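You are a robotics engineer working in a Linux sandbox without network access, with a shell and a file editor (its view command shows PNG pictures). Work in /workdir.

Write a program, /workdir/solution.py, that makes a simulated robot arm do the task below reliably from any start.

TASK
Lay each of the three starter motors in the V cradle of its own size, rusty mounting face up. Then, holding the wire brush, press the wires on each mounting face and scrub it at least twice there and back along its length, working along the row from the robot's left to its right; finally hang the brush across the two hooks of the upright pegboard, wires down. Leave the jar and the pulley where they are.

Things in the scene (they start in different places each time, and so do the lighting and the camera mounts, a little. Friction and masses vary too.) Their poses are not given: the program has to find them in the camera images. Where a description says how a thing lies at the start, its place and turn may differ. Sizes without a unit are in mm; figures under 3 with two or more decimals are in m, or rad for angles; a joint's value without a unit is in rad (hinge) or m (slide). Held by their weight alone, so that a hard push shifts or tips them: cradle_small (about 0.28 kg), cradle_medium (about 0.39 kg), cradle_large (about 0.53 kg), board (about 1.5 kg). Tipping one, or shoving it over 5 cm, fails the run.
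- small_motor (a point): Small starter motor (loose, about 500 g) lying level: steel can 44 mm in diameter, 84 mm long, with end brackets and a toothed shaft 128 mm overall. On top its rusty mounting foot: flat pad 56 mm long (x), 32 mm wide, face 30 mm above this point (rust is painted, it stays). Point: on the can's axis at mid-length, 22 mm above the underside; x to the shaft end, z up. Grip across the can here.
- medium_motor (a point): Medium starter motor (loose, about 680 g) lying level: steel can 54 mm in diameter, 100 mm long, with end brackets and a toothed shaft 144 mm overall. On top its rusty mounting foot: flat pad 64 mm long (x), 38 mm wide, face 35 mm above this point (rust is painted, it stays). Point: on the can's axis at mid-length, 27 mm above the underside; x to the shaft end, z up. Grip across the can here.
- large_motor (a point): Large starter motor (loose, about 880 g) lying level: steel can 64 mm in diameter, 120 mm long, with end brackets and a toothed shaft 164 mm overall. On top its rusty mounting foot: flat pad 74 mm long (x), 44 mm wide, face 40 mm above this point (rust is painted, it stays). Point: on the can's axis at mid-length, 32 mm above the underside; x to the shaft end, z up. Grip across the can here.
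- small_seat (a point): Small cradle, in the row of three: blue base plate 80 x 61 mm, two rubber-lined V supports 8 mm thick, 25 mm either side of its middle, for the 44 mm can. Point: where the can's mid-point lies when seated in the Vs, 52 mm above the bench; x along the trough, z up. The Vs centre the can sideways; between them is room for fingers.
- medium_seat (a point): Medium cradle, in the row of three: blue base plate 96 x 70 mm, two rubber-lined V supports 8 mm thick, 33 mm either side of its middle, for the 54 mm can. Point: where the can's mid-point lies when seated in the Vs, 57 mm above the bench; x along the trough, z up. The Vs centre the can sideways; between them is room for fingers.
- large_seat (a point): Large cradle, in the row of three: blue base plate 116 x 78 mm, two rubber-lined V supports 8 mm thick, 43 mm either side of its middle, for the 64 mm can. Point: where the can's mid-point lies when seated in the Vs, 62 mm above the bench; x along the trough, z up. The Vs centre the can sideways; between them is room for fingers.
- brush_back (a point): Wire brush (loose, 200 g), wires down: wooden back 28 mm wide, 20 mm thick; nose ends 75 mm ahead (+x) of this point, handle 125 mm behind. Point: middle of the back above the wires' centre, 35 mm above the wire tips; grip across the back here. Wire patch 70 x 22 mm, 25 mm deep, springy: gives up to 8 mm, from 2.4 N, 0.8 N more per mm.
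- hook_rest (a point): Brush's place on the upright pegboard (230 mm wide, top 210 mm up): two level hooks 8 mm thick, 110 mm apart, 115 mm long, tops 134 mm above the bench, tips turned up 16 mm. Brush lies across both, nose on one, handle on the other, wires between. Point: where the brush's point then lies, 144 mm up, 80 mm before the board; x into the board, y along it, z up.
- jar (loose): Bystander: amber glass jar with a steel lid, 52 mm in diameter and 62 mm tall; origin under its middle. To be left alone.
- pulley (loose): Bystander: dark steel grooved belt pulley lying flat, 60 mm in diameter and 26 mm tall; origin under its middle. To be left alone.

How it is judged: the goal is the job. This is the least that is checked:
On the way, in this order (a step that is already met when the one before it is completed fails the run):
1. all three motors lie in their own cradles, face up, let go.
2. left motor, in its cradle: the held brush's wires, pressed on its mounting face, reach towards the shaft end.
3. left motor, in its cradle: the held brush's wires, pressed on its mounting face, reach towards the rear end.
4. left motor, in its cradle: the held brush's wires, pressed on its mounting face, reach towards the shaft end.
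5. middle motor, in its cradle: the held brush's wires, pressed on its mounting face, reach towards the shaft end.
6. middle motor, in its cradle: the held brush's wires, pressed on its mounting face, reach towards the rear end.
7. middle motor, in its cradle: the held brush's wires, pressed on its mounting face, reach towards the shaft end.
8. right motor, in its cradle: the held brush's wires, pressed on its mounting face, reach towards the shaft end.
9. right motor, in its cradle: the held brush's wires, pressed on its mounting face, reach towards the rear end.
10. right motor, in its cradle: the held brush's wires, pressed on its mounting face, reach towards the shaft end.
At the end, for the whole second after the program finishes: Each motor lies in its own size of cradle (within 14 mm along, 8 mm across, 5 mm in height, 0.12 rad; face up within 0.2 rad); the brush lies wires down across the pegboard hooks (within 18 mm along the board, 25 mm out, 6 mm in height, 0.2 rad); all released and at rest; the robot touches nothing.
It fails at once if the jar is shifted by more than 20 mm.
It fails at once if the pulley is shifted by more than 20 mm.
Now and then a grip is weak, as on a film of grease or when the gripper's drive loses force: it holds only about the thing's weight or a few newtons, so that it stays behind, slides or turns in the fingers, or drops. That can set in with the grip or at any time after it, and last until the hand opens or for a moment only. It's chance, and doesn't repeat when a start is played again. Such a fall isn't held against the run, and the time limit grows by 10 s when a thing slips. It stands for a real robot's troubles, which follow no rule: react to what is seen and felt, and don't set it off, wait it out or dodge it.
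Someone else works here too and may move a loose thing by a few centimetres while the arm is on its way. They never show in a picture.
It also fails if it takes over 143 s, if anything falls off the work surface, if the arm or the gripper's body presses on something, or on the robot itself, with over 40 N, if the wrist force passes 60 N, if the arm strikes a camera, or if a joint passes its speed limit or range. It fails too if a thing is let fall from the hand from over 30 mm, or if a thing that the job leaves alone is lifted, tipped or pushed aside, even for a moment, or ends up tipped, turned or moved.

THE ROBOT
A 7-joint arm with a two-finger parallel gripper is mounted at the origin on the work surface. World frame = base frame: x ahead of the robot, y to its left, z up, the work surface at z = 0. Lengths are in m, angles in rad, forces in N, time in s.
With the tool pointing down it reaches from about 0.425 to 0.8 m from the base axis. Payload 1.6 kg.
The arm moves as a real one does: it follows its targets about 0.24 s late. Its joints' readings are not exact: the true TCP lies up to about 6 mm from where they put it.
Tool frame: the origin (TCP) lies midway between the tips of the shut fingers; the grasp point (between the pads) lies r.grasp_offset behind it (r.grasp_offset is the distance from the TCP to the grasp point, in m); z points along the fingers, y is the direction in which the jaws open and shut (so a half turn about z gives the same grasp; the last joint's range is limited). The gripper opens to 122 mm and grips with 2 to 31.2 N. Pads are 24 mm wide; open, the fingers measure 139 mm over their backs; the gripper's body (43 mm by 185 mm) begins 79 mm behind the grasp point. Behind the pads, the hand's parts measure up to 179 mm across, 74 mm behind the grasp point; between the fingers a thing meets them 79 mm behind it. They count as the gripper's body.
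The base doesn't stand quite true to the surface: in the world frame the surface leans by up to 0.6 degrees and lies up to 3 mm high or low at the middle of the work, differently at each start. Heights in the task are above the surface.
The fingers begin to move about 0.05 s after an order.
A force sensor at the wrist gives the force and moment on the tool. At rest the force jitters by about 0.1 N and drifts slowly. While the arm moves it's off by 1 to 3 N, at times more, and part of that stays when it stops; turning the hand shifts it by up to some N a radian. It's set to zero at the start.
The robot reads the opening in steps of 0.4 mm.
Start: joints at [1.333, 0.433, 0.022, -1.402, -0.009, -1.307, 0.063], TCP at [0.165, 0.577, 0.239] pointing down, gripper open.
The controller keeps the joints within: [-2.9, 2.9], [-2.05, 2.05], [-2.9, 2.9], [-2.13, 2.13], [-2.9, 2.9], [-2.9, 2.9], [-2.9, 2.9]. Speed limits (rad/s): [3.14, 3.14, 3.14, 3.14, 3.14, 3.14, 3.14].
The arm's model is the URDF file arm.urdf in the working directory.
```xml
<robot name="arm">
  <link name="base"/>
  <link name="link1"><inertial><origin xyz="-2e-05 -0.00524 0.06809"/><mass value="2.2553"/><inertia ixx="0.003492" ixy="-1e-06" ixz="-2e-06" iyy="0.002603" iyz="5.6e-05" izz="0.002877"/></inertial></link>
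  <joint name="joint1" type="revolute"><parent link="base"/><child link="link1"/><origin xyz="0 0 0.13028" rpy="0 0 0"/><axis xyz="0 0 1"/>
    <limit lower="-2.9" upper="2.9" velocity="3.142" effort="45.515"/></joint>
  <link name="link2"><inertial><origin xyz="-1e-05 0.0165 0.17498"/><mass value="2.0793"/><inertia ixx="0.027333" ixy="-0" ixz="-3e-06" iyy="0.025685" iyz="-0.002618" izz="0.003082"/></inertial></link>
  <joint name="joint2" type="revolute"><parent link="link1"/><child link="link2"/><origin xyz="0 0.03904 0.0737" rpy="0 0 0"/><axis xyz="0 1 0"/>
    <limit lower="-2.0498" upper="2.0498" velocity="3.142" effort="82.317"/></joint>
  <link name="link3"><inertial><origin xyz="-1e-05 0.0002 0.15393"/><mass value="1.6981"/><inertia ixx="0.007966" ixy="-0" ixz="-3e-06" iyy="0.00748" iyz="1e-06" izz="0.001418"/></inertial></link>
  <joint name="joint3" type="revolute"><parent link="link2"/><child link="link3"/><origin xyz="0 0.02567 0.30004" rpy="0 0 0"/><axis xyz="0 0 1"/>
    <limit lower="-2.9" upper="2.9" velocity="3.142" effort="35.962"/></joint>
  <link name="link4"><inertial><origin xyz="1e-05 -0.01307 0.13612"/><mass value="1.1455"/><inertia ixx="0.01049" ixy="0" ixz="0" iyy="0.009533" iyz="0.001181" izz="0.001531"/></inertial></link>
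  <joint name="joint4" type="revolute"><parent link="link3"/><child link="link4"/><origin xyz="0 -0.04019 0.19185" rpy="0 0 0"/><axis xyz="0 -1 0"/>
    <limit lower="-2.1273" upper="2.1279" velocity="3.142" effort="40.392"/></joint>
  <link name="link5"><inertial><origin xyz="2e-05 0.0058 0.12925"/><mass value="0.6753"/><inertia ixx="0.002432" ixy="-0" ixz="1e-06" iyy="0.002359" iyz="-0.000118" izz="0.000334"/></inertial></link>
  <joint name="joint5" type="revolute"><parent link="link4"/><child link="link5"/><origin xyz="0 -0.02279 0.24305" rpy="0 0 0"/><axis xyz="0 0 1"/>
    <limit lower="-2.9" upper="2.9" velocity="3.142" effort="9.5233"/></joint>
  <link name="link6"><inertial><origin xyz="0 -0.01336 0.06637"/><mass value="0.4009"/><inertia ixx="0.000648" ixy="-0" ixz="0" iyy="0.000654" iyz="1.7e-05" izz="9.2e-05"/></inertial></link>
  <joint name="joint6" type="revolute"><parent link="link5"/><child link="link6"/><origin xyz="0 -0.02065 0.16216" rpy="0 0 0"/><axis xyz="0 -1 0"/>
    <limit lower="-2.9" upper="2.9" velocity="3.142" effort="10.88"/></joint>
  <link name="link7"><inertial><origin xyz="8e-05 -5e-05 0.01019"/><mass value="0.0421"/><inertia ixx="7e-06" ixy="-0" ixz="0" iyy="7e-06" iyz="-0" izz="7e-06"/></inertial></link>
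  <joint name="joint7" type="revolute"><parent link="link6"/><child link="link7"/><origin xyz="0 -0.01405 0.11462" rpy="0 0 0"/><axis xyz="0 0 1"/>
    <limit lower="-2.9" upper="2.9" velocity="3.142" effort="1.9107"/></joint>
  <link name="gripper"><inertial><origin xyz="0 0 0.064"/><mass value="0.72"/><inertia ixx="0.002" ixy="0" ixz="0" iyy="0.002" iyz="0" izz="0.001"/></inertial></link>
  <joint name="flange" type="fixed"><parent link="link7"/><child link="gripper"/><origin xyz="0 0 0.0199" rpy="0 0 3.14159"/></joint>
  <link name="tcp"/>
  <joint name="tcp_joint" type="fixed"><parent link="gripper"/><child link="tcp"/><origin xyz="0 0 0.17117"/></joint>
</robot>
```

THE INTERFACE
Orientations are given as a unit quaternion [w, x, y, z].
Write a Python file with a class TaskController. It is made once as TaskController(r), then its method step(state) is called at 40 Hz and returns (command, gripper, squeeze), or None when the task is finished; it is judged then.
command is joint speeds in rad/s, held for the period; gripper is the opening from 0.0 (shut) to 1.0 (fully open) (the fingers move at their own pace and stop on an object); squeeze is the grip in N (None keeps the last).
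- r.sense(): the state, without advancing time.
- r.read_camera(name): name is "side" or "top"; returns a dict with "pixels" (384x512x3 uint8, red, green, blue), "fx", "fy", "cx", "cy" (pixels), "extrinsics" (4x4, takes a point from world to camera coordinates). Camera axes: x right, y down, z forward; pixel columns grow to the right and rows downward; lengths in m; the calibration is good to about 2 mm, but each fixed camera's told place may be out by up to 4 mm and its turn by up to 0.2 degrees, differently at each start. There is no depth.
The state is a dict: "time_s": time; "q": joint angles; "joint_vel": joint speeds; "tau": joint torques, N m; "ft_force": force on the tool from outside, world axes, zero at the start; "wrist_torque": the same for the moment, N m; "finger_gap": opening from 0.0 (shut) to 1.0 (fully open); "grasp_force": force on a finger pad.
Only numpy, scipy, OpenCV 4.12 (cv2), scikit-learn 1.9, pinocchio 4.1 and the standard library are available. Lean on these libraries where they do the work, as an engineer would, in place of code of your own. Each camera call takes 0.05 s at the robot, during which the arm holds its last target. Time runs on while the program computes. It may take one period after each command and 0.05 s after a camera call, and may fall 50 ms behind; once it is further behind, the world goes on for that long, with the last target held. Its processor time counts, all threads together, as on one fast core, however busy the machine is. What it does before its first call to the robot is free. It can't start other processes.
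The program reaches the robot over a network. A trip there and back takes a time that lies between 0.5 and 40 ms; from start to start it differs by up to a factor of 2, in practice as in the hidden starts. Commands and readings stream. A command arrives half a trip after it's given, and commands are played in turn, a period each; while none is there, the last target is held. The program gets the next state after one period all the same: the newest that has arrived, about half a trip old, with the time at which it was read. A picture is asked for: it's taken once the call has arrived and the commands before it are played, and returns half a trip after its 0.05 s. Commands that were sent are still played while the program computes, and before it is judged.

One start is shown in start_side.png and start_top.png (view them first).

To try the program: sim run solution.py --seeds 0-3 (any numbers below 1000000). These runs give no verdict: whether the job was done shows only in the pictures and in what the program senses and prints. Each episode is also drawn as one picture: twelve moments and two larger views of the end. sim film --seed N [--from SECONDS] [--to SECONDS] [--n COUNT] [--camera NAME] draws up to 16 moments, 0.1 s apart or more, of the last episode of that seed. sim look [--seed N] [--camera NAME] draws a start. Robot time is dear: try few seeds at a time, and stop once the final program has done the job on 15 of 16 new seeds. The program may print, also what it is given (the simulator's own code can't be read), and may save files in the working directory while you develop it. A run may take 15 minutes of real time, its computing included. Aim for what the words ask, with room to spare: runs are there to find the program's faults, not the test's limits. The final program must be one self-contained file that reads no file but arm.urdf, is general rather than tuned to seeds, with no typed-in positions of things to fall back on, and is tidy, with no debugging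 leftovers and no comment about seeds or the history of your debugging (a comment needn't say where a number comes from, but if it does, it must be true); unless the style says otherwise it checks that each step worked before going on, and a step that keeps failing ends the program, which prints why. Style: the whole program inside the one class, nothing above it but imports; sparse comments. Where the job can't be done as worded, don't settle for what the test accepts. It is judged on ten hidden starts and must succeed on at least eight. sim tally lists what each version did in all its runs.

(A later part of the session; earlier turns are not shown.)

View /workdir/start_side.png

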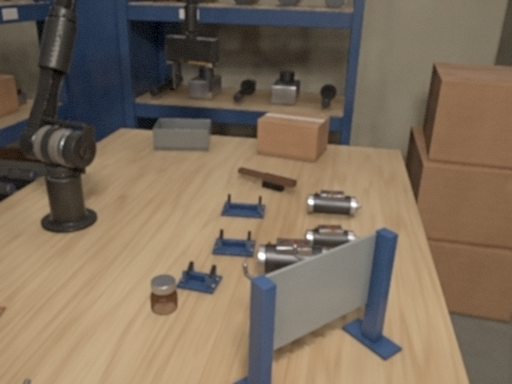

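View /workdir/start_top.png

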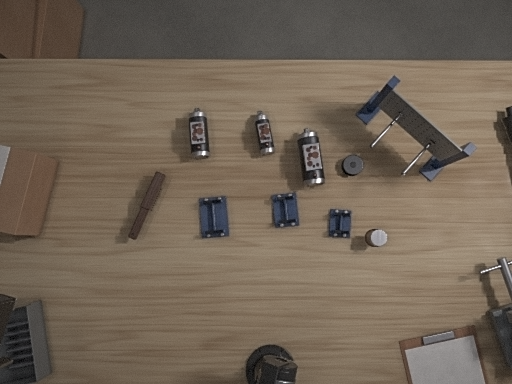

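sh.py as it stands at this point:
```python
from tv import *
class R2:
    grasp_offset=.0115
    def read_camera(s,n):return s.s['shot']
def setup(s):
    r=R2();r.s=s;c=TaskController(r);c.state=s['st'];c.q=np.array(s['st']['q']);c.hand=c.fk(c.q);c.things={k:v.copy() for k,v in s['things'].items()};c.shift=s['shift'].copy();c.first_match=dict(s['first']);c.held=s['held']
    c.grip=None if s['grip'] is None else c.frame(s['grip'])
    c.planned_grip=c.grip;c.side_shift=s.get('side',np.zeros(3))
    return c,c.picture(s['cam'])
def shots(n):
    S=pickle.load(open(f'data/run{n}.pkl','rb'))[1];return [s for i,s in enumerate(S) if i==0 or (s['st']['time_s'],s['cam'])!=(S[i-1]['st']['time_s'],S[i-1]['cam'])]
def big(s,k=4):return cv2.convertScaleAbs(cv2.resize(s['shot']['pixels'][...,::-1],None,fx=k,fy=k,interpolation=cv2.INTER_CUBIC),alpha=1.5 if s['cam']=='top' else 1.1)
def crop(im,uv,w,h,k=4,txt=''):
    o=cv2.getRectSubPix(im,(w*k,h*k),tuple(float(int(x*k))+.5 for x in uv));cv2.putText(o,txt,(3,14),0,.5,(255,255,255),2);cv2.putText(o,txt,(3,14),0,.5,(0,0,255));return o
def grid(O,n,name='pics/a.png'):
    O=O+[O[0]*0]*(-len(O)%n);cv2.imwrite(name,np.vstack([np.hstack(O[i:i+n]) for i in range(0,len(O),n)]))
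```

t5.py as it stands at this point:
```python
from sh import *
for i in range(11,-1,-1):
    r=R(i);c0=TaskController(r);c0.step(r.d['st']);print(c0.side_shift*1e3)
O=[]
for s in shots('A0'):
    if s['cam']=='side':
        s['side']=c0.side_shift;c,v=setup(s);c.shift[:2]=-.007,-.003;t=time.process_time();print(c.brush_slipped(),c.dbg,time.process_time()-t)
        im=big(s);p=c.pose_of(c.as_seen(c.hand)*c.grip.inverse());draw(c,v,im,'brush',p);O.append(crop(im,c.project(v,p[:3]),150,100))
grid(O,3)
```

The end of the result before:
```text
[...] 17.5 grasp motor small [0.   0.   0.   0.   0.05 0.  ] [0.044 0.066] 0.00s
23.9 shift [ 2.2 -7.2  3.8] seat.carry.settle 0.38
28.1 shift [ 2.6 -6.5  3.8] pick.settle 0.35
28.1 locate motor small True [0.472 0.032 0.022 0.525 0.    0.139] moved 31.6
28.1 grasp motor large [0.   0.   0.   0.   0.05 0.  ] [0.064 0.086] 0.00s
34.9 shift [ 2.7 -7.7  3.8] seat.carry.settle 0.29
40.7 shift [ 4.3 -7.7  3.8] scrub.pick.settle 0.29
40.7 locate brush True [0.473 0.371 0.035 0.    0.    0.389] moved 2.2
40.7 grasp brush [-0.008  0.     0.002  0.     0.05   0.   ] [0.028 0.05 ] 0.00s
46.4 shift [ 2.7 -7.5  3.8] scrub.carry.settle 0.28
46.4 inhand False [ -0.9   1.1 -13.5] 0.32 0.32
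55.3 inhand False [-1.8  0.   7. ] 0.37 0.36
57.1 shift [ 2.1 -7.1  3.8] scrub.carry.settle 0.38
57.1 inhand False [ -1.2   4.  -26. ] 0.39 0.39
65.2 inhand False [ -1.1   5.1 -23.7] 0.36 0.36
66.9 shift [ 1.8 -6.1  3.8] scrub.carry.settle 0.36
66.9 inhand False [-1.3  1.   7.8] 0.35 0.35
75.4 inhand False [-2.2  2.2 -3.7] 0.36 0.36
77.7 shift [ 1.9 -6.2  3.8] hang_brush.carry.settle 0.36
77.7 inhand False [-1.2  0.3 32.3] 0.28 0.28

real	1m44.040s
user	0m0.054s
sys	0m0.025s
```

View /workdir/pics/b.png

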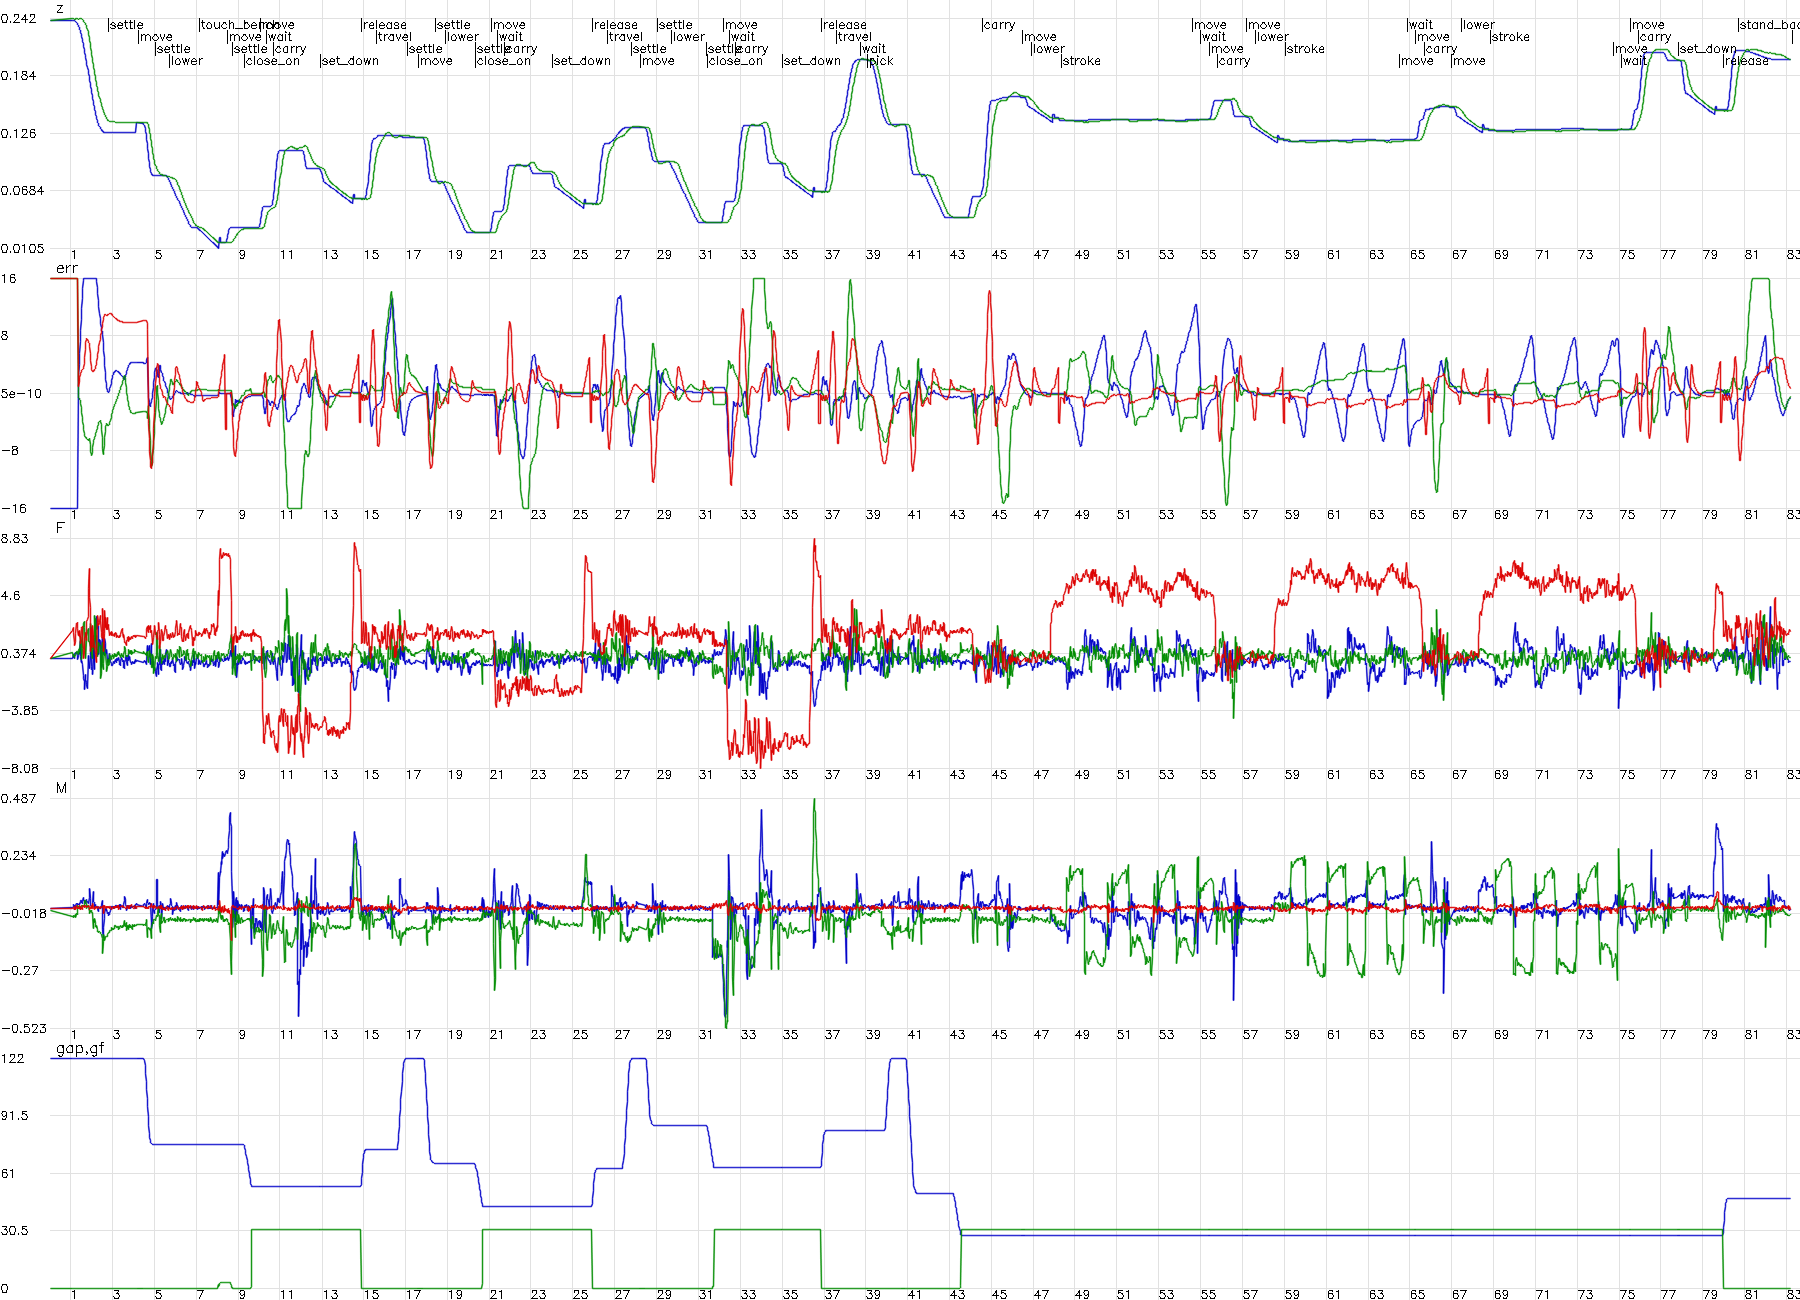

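```bash
cd /workdir; for s in 1 2 3 4; do cp data/run$s.pkl data/runB$s.pkl; done; cat > t5.py <<'E'
from sh import *
O=[]
for n,ts in(('B3',(48.8,59.5,69.5,78.1,92)),('B2',(80,))):
  for t in ts:
    s=min([s for s in shots(n) if s['cam']=='side'],key=lambda s:abs(s['st']['time_s']-t));c,v=setup(s)
    im=big(s);p=c.pose_of(c.as_seen(c.hand)*c.grip.inverse());draw(c,v,im,'brush',p);O.append(crop(im,c.project(v,p[:3]),160,90))
for n,t in(('B2',39.8),('B2',52),('B3',41.3)):
    s=min([s for s in shots(n) if s['cam']=='top'],key=lambda s:abs(s['st']['time_s']-t));c,v=setup(s);c.survey(v);im=big(s)
    for k,p in c.things.items():
        draw(c,v,im,k,p)
        if k[0]=='m':print(k,c.relative(k,c.destination(k)),c.fit(v,k,p)[1],c.first_match[k])
        if k[0]=='c':print(k,p-s['things'][k])
    O.append(crop(im,c.project(v,np.array([.45,0,.05])),160,90))
grid(O,3)
E
python t5.py
```

View /workdir/pics/a.png

View /workdir/pics/film_20_3.png

```text
cradle large [0. 0. 0. 0. 0. 0.]
cradle medium [0. 0. 0. 0. 0. 0.]
cradle small [0. 0. 0. 0. 0. 0.]
motor large [0.002 0.    0.    0.175 0.    0.   ] 0.43112502077277665 0.5000158653524079
motor medium [0.    0.    0.    0.017 0.    0.   ] 0.45505345357958377 0.49347115955105214
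motor small [ 0.002 -0.     0.     0.018  0.     0.   ] 0.4196362220650648 0.45888869452592584
cradle large [0. 0. 0. 0. 0. 0.]
cradle medium [0. 0. 0. 0. 0. 0.]
cradle small [0. 0. 0. 0. 0. 0.]
motor large [ 0.001 -0.     0.    -0.051 -0.     0.   ] 0.43241830804394865 0.5000158653524079
motor medium [0.001 0.    0.    0.015 0.    0.   ] 0.453195899989258 0.49347115955105214
motor small [0.002 0.    0.    0.008 0.    0.   ] 0.41954721689522295 0.45888869452592584
cradle large [0. 0. 0. 0. 0. 0.]
cradle medium [0. 0. 0. 0. 0. 0.]
cradle small [0. 0. 0. 0. 0. 0.]
motor large [ 0.002  0.     0.    -0.028 -0.     0.   ] 0.5451638143876144 0.5550546411713083
motor medium [ 0.001  0.     0.     0.088 -0.     0.   ] 0.5285003066509563 0.4982944145253038
motor small [ 0.001 -0.     0.    -0.015  0.     0.   ] 0.46452786155573494 0.5349932434544693
```

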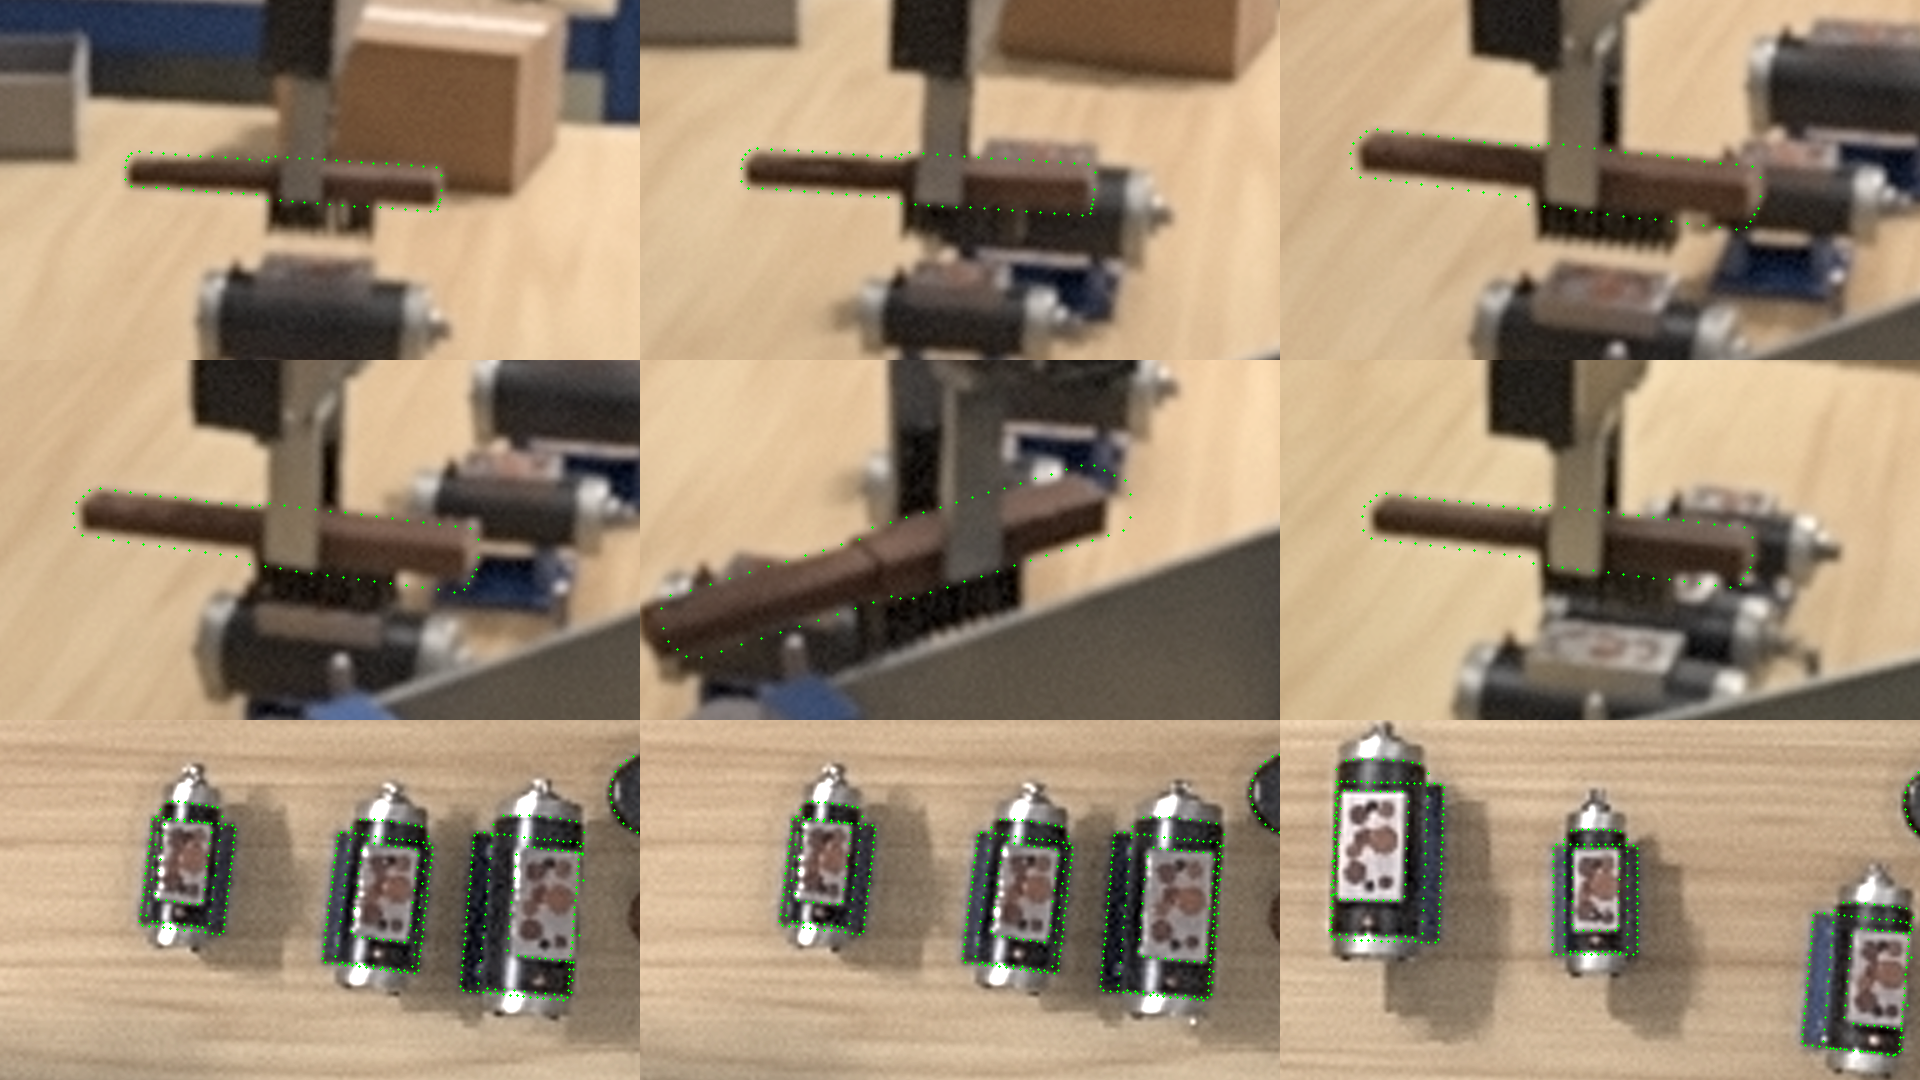

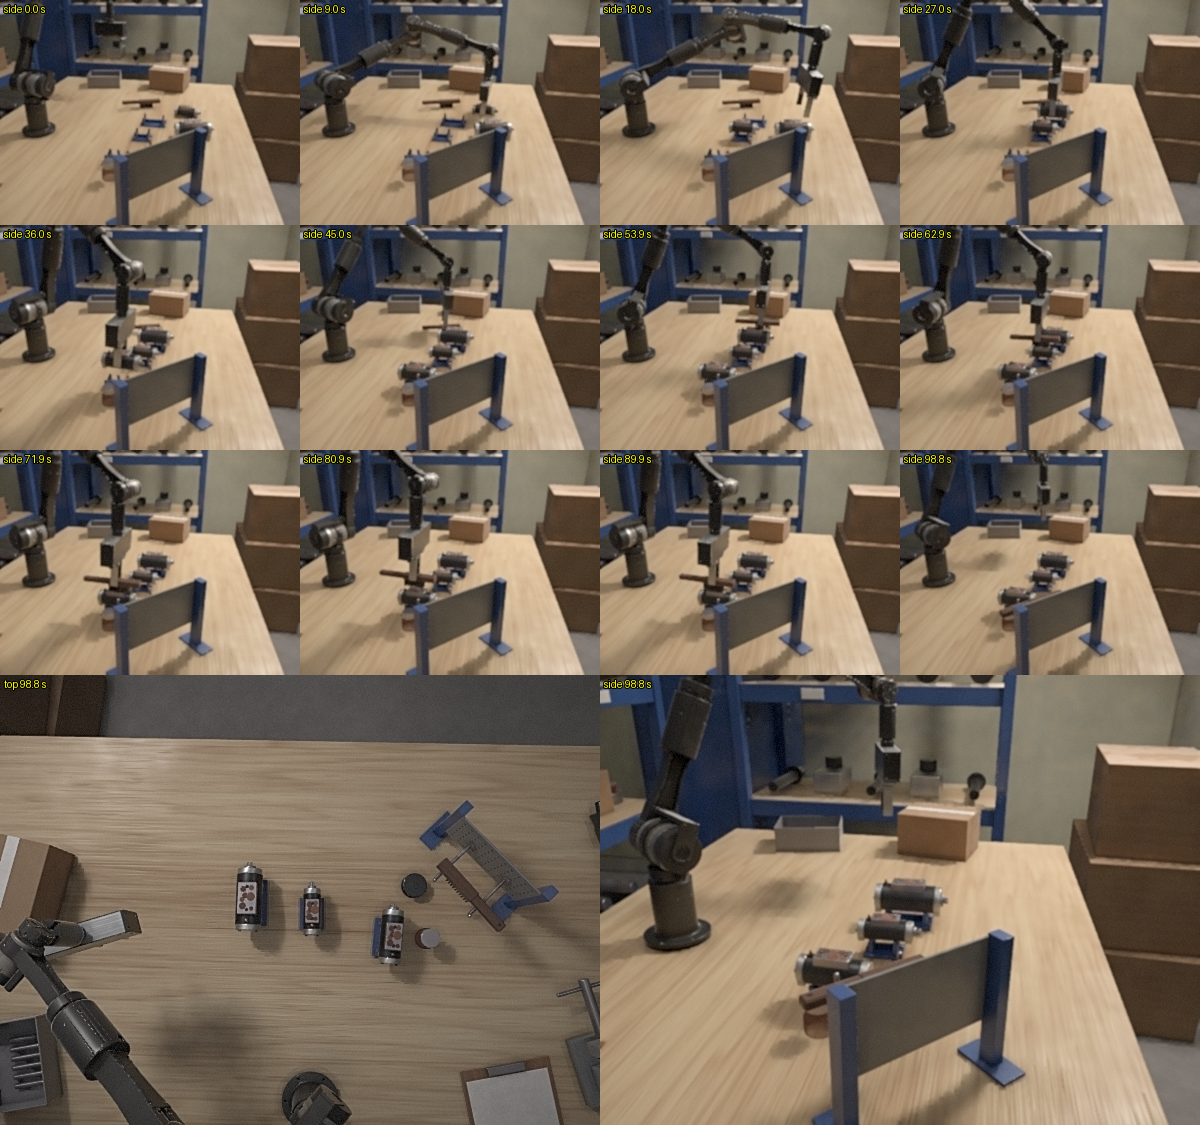

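```bash
cd /workdir; cat > t6.py <<'E'
from sh import *
for n in sys.argv[1:]:
    L,S,N=pickle.load(open(f'data/run{n}.pkl','rb'));c,v=setup(S[-1]);c.survey(v)
    def w(a,b):
        return np.mean([np.r_[l['ft_force'],l['wrist_torque']] for l in L[a:b]],0)
    for i in range(1,len(L)):
        if L[i-1]['tag'].endswith('close_on.wait') and 'close_on' not in L[i]['tag']:
            H=c.fk(L[i]['q']);print(n,' grasp y %.2f defl %.1f'%(L[i]['p'][1],1e3*(H.rotation.T@(L[i]['p']-L[i-28]['p']))[1]))
        if L[i]['tag'].startswith('seat.release') and not L[i-1]['tag'].startswith('seat.release'):
            j=i
            while 'carry' not in L[j]['tag']:j-=1
            d=w(i-4,i)-w(j+25,j+40);H=c.fk(L[i]['q']);r=-H.rotation[:,2]*.16;tau=H.rotation.T@(d[3:]-np.cross(r,d[:3]));m=L[i-1]['held']
            print(n,m,'y %.2f'%L[i]['p'][1],'F',d[:3].round(1),'tau',tau.round(2),'ratio %.2f'%(tau[0]/d[2]/c.MOTORS[m[6:]]['radius']),'roll %.3f'%c.things[m][3],'dz %.1f'%(1e3*(L[i]['p'][2]-c.shift[2]-c.things[m][2])),'err',((L[i]['p']-L[i]['goal'][:3])*1e3).round(1))
E
python t6.py B1 B2 B3 B4
cat > t7.py <<'E'
from sh import *
D=[]
for n in('B1','B2','B3','B4'):
    for s in shots(n):
        if s['cam']=='side' and s['held'] and s['st']['time_s']<78.3:
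            c,v=setup(s);v=c.masked(v,c.parts(['board'])+c.hand_parts(),.004);D.append((c,v,c.pose_of(c.as_seen(c.hand)*c.grip.inverse()),(0,2,4)))
T=[]
for i in range(12):
    r=R(i);c=TaskController(r);c.step(r.d['st']);T.append((c,c.picture('top'),c.things['brush'],(0,1,5)))
def f(x,D):
    e,j,w,h,w2,h2=x*1e-3
    TaskController.BRUSH=[(((.075-e-j)/2,0,0),((.075-e+j)/2,w,h)),(((-.125+e-j)/2,0,0),((.125-e-j)/2,w2,h2))]
    return -np.mean([c.refine(v,'brush',p,fr)[1] for c,v,p,fr in D])
x=np.array([1.5,36,13,8.5,10,7])
for k,vals in enumerate(([0,1,2,3,4],[32,36,40,44],[11,12,13,14],[6,7,8,9,10],[8,9,10,11,12],[4,5,6,7,8,9])):
    for DD in(D,T):print(k,[(a,round(-float(f(np.where(np.arange(6)==k,a,x),DD)),3)) for a in vals])
E
OMP_NUM_THREADS=1 python t7.py
```

```text
B1  grasp y 0.27 defl 0.2
B1 motor medium y -0.15 F [-0.6  0.3 12.1] tau [ 0.16 -0.12  0.05] ratio 0.48 roll 0.076 dz -0.2 err [ 0.  -0.1 -0.1]
B1  grasp y 0.10 defl -0.2
B1 motor small y 0.02 F [0.2 0.  8.9] tau [ 0.12  0.04 -0.  ] ratio 0.60 roll 0.011 dz -0.3 err [-0.1 -0.  -0.1]
B1  grasp y -0.10 defl -2.4
B1 motor large y 0.19 F [-1.5  1.  12.4] tau [-0.12 -0.12 -0.05] ratio -0.30 roll 0.005 dz 1.9 err [-0.2  0.3 -0.2]
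B1  grasp y 0.36 defl -0.0
B2  grasp y 0.19 defl 1.2
B2 motor large y -0.15 F [-1.7  0.4 13.8] tau [ 0.19 -0.23  0.09] ratio 0.44 roll -0.057 dz -4.3 err [-0.1 -0.1 -0.1]
B2  grasp y 0.04 defl 0.0
B2 motor small y 0.09 F [-0.5  0.1  9.2] tau [ 0.1  -0.01  0.  ] ratio 0.48 roll 0.013 dz -2.3 err [-0.1  0.1 -0.1]
B2  grasp y -0.08 defl -2.4
B2 motor medium y -0.04 F [-0.7  0.2 12.2] tau [0.22 0.01 0.01] ratio 0.68 roll 0.031 dz 0.6 err [-0.   0.  -0.1]
B2  grasp y -0.15 defl -2.2
B2 motor large y -0.15 F [-1.3  0.5 12.8] tau [ 0.14 -0.2   0.1 ] ratio 0.33 roll -0.057 dz 0.0 err [-0.2 -0.6 -0.1]
B2  grasp y 0.36 defl -0.4
B3  grasp y 0.30 defl 2.2
B3 motor small y 0.00 F [-0.9 -0.  10.1] tau [-0.11  0.01 -0.01] ratio -0.50 roll -0.014 dz -4.4 err [ 0.   0.1 -0.1]
B3  grasp y 0.06 defl 0.9
B3 motor large y 0.16 F [-1.  -0.4 12.1] tau [-0.16 -0.04 -0.05] ratio -0.43 roll -0.026 dz -3.2 err [ 0.1  1.2 -0.4]
B3  grasp y -0.11 defl -0.6
B3 motor medium y -0.18 F [-0.9 -0.  11.2] tau [ 0.2  -0.18  0.04] ratio 0.65 roll 0.065 dz -1.6 err [-0.1 -0.5 -0.1]
B3  grasp y 0.34 defl 1.1
B3  grasp y -0.19 defl -0.4
B4  grasp y 0.27 defl 1.1
B4 motor small y 0.13 F [ 0.1 -0.4  6.6] tau [-0.01  0.01 -0.  ] ratio -0.10 roll 0.003 dz -1.4 err [ 0.3  0.9 -0.4]
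B4  grasp y 0.06 defl -0.2
B4 motor large y -0.21 F [ 0.6 -0.2 13.5] tau [ 0.17  0.22 -0.  ] ratio 0.39 roll -0.032 dz 1.8 err [ 0.5 -0.3 -0.1]
B4  grasp y -0.13 defl -1.0
B4 motor medium y 0.00 F [-0.8  0.2 11.4] tau [ 0.03 -0.02 -0.04] ratio 0.11 roll -0.000 dz 1.2 err [-0.1  0.1 -0.1]
B4  grasp y 0.35 defl -0.4
0 [(0, 0.424), (1, 0.436), (2, 0.442), (3, 0.445), (4, 0.448)]
0 [(0, 0.513), (1, 0.513), (2, 0.507), (3, 0.496), (4, 0.482)]
1 [(32, 0.441), (36, 0.439), (40, 0.436), (44, 0.433)]
1 [(32, 0.513), (36, 0.51), (40, 0.504), (44, 0.501)]
2 [(11, 0.449), (12, 0.444), (13, 0.439), (14, 0.432)]
2 [(11, 0.453), (12, 0.49), (13, 0.51), (14, 0.511)]
3 [(6, 0.459), (7, 0.455), (8, 0.445), (9, 0.433), (10, 0.418)]
3 [(6, 0.498), (7, 0.503), (8, 0.508), (9, 0.512), (10, 0.515)]
4 [(8, 0.452), (9, 0.448), (10, 0.439), (11, 0.429), (12, 0.417)]
4 [(8, 0.443), (9, 0.484), (10, 0.51), (11, 0.515), (12, 0.505)]
5 [(4, 0.452), (5, 0.456), (6, 0.454), (7, 0.439), (8, 0.414), (9, 0.381)]
5 [(4, 0.494), (5, 0.501), (6, 0.506), (7, 0.51), (8, 0.513), (9, 0.515)]
```

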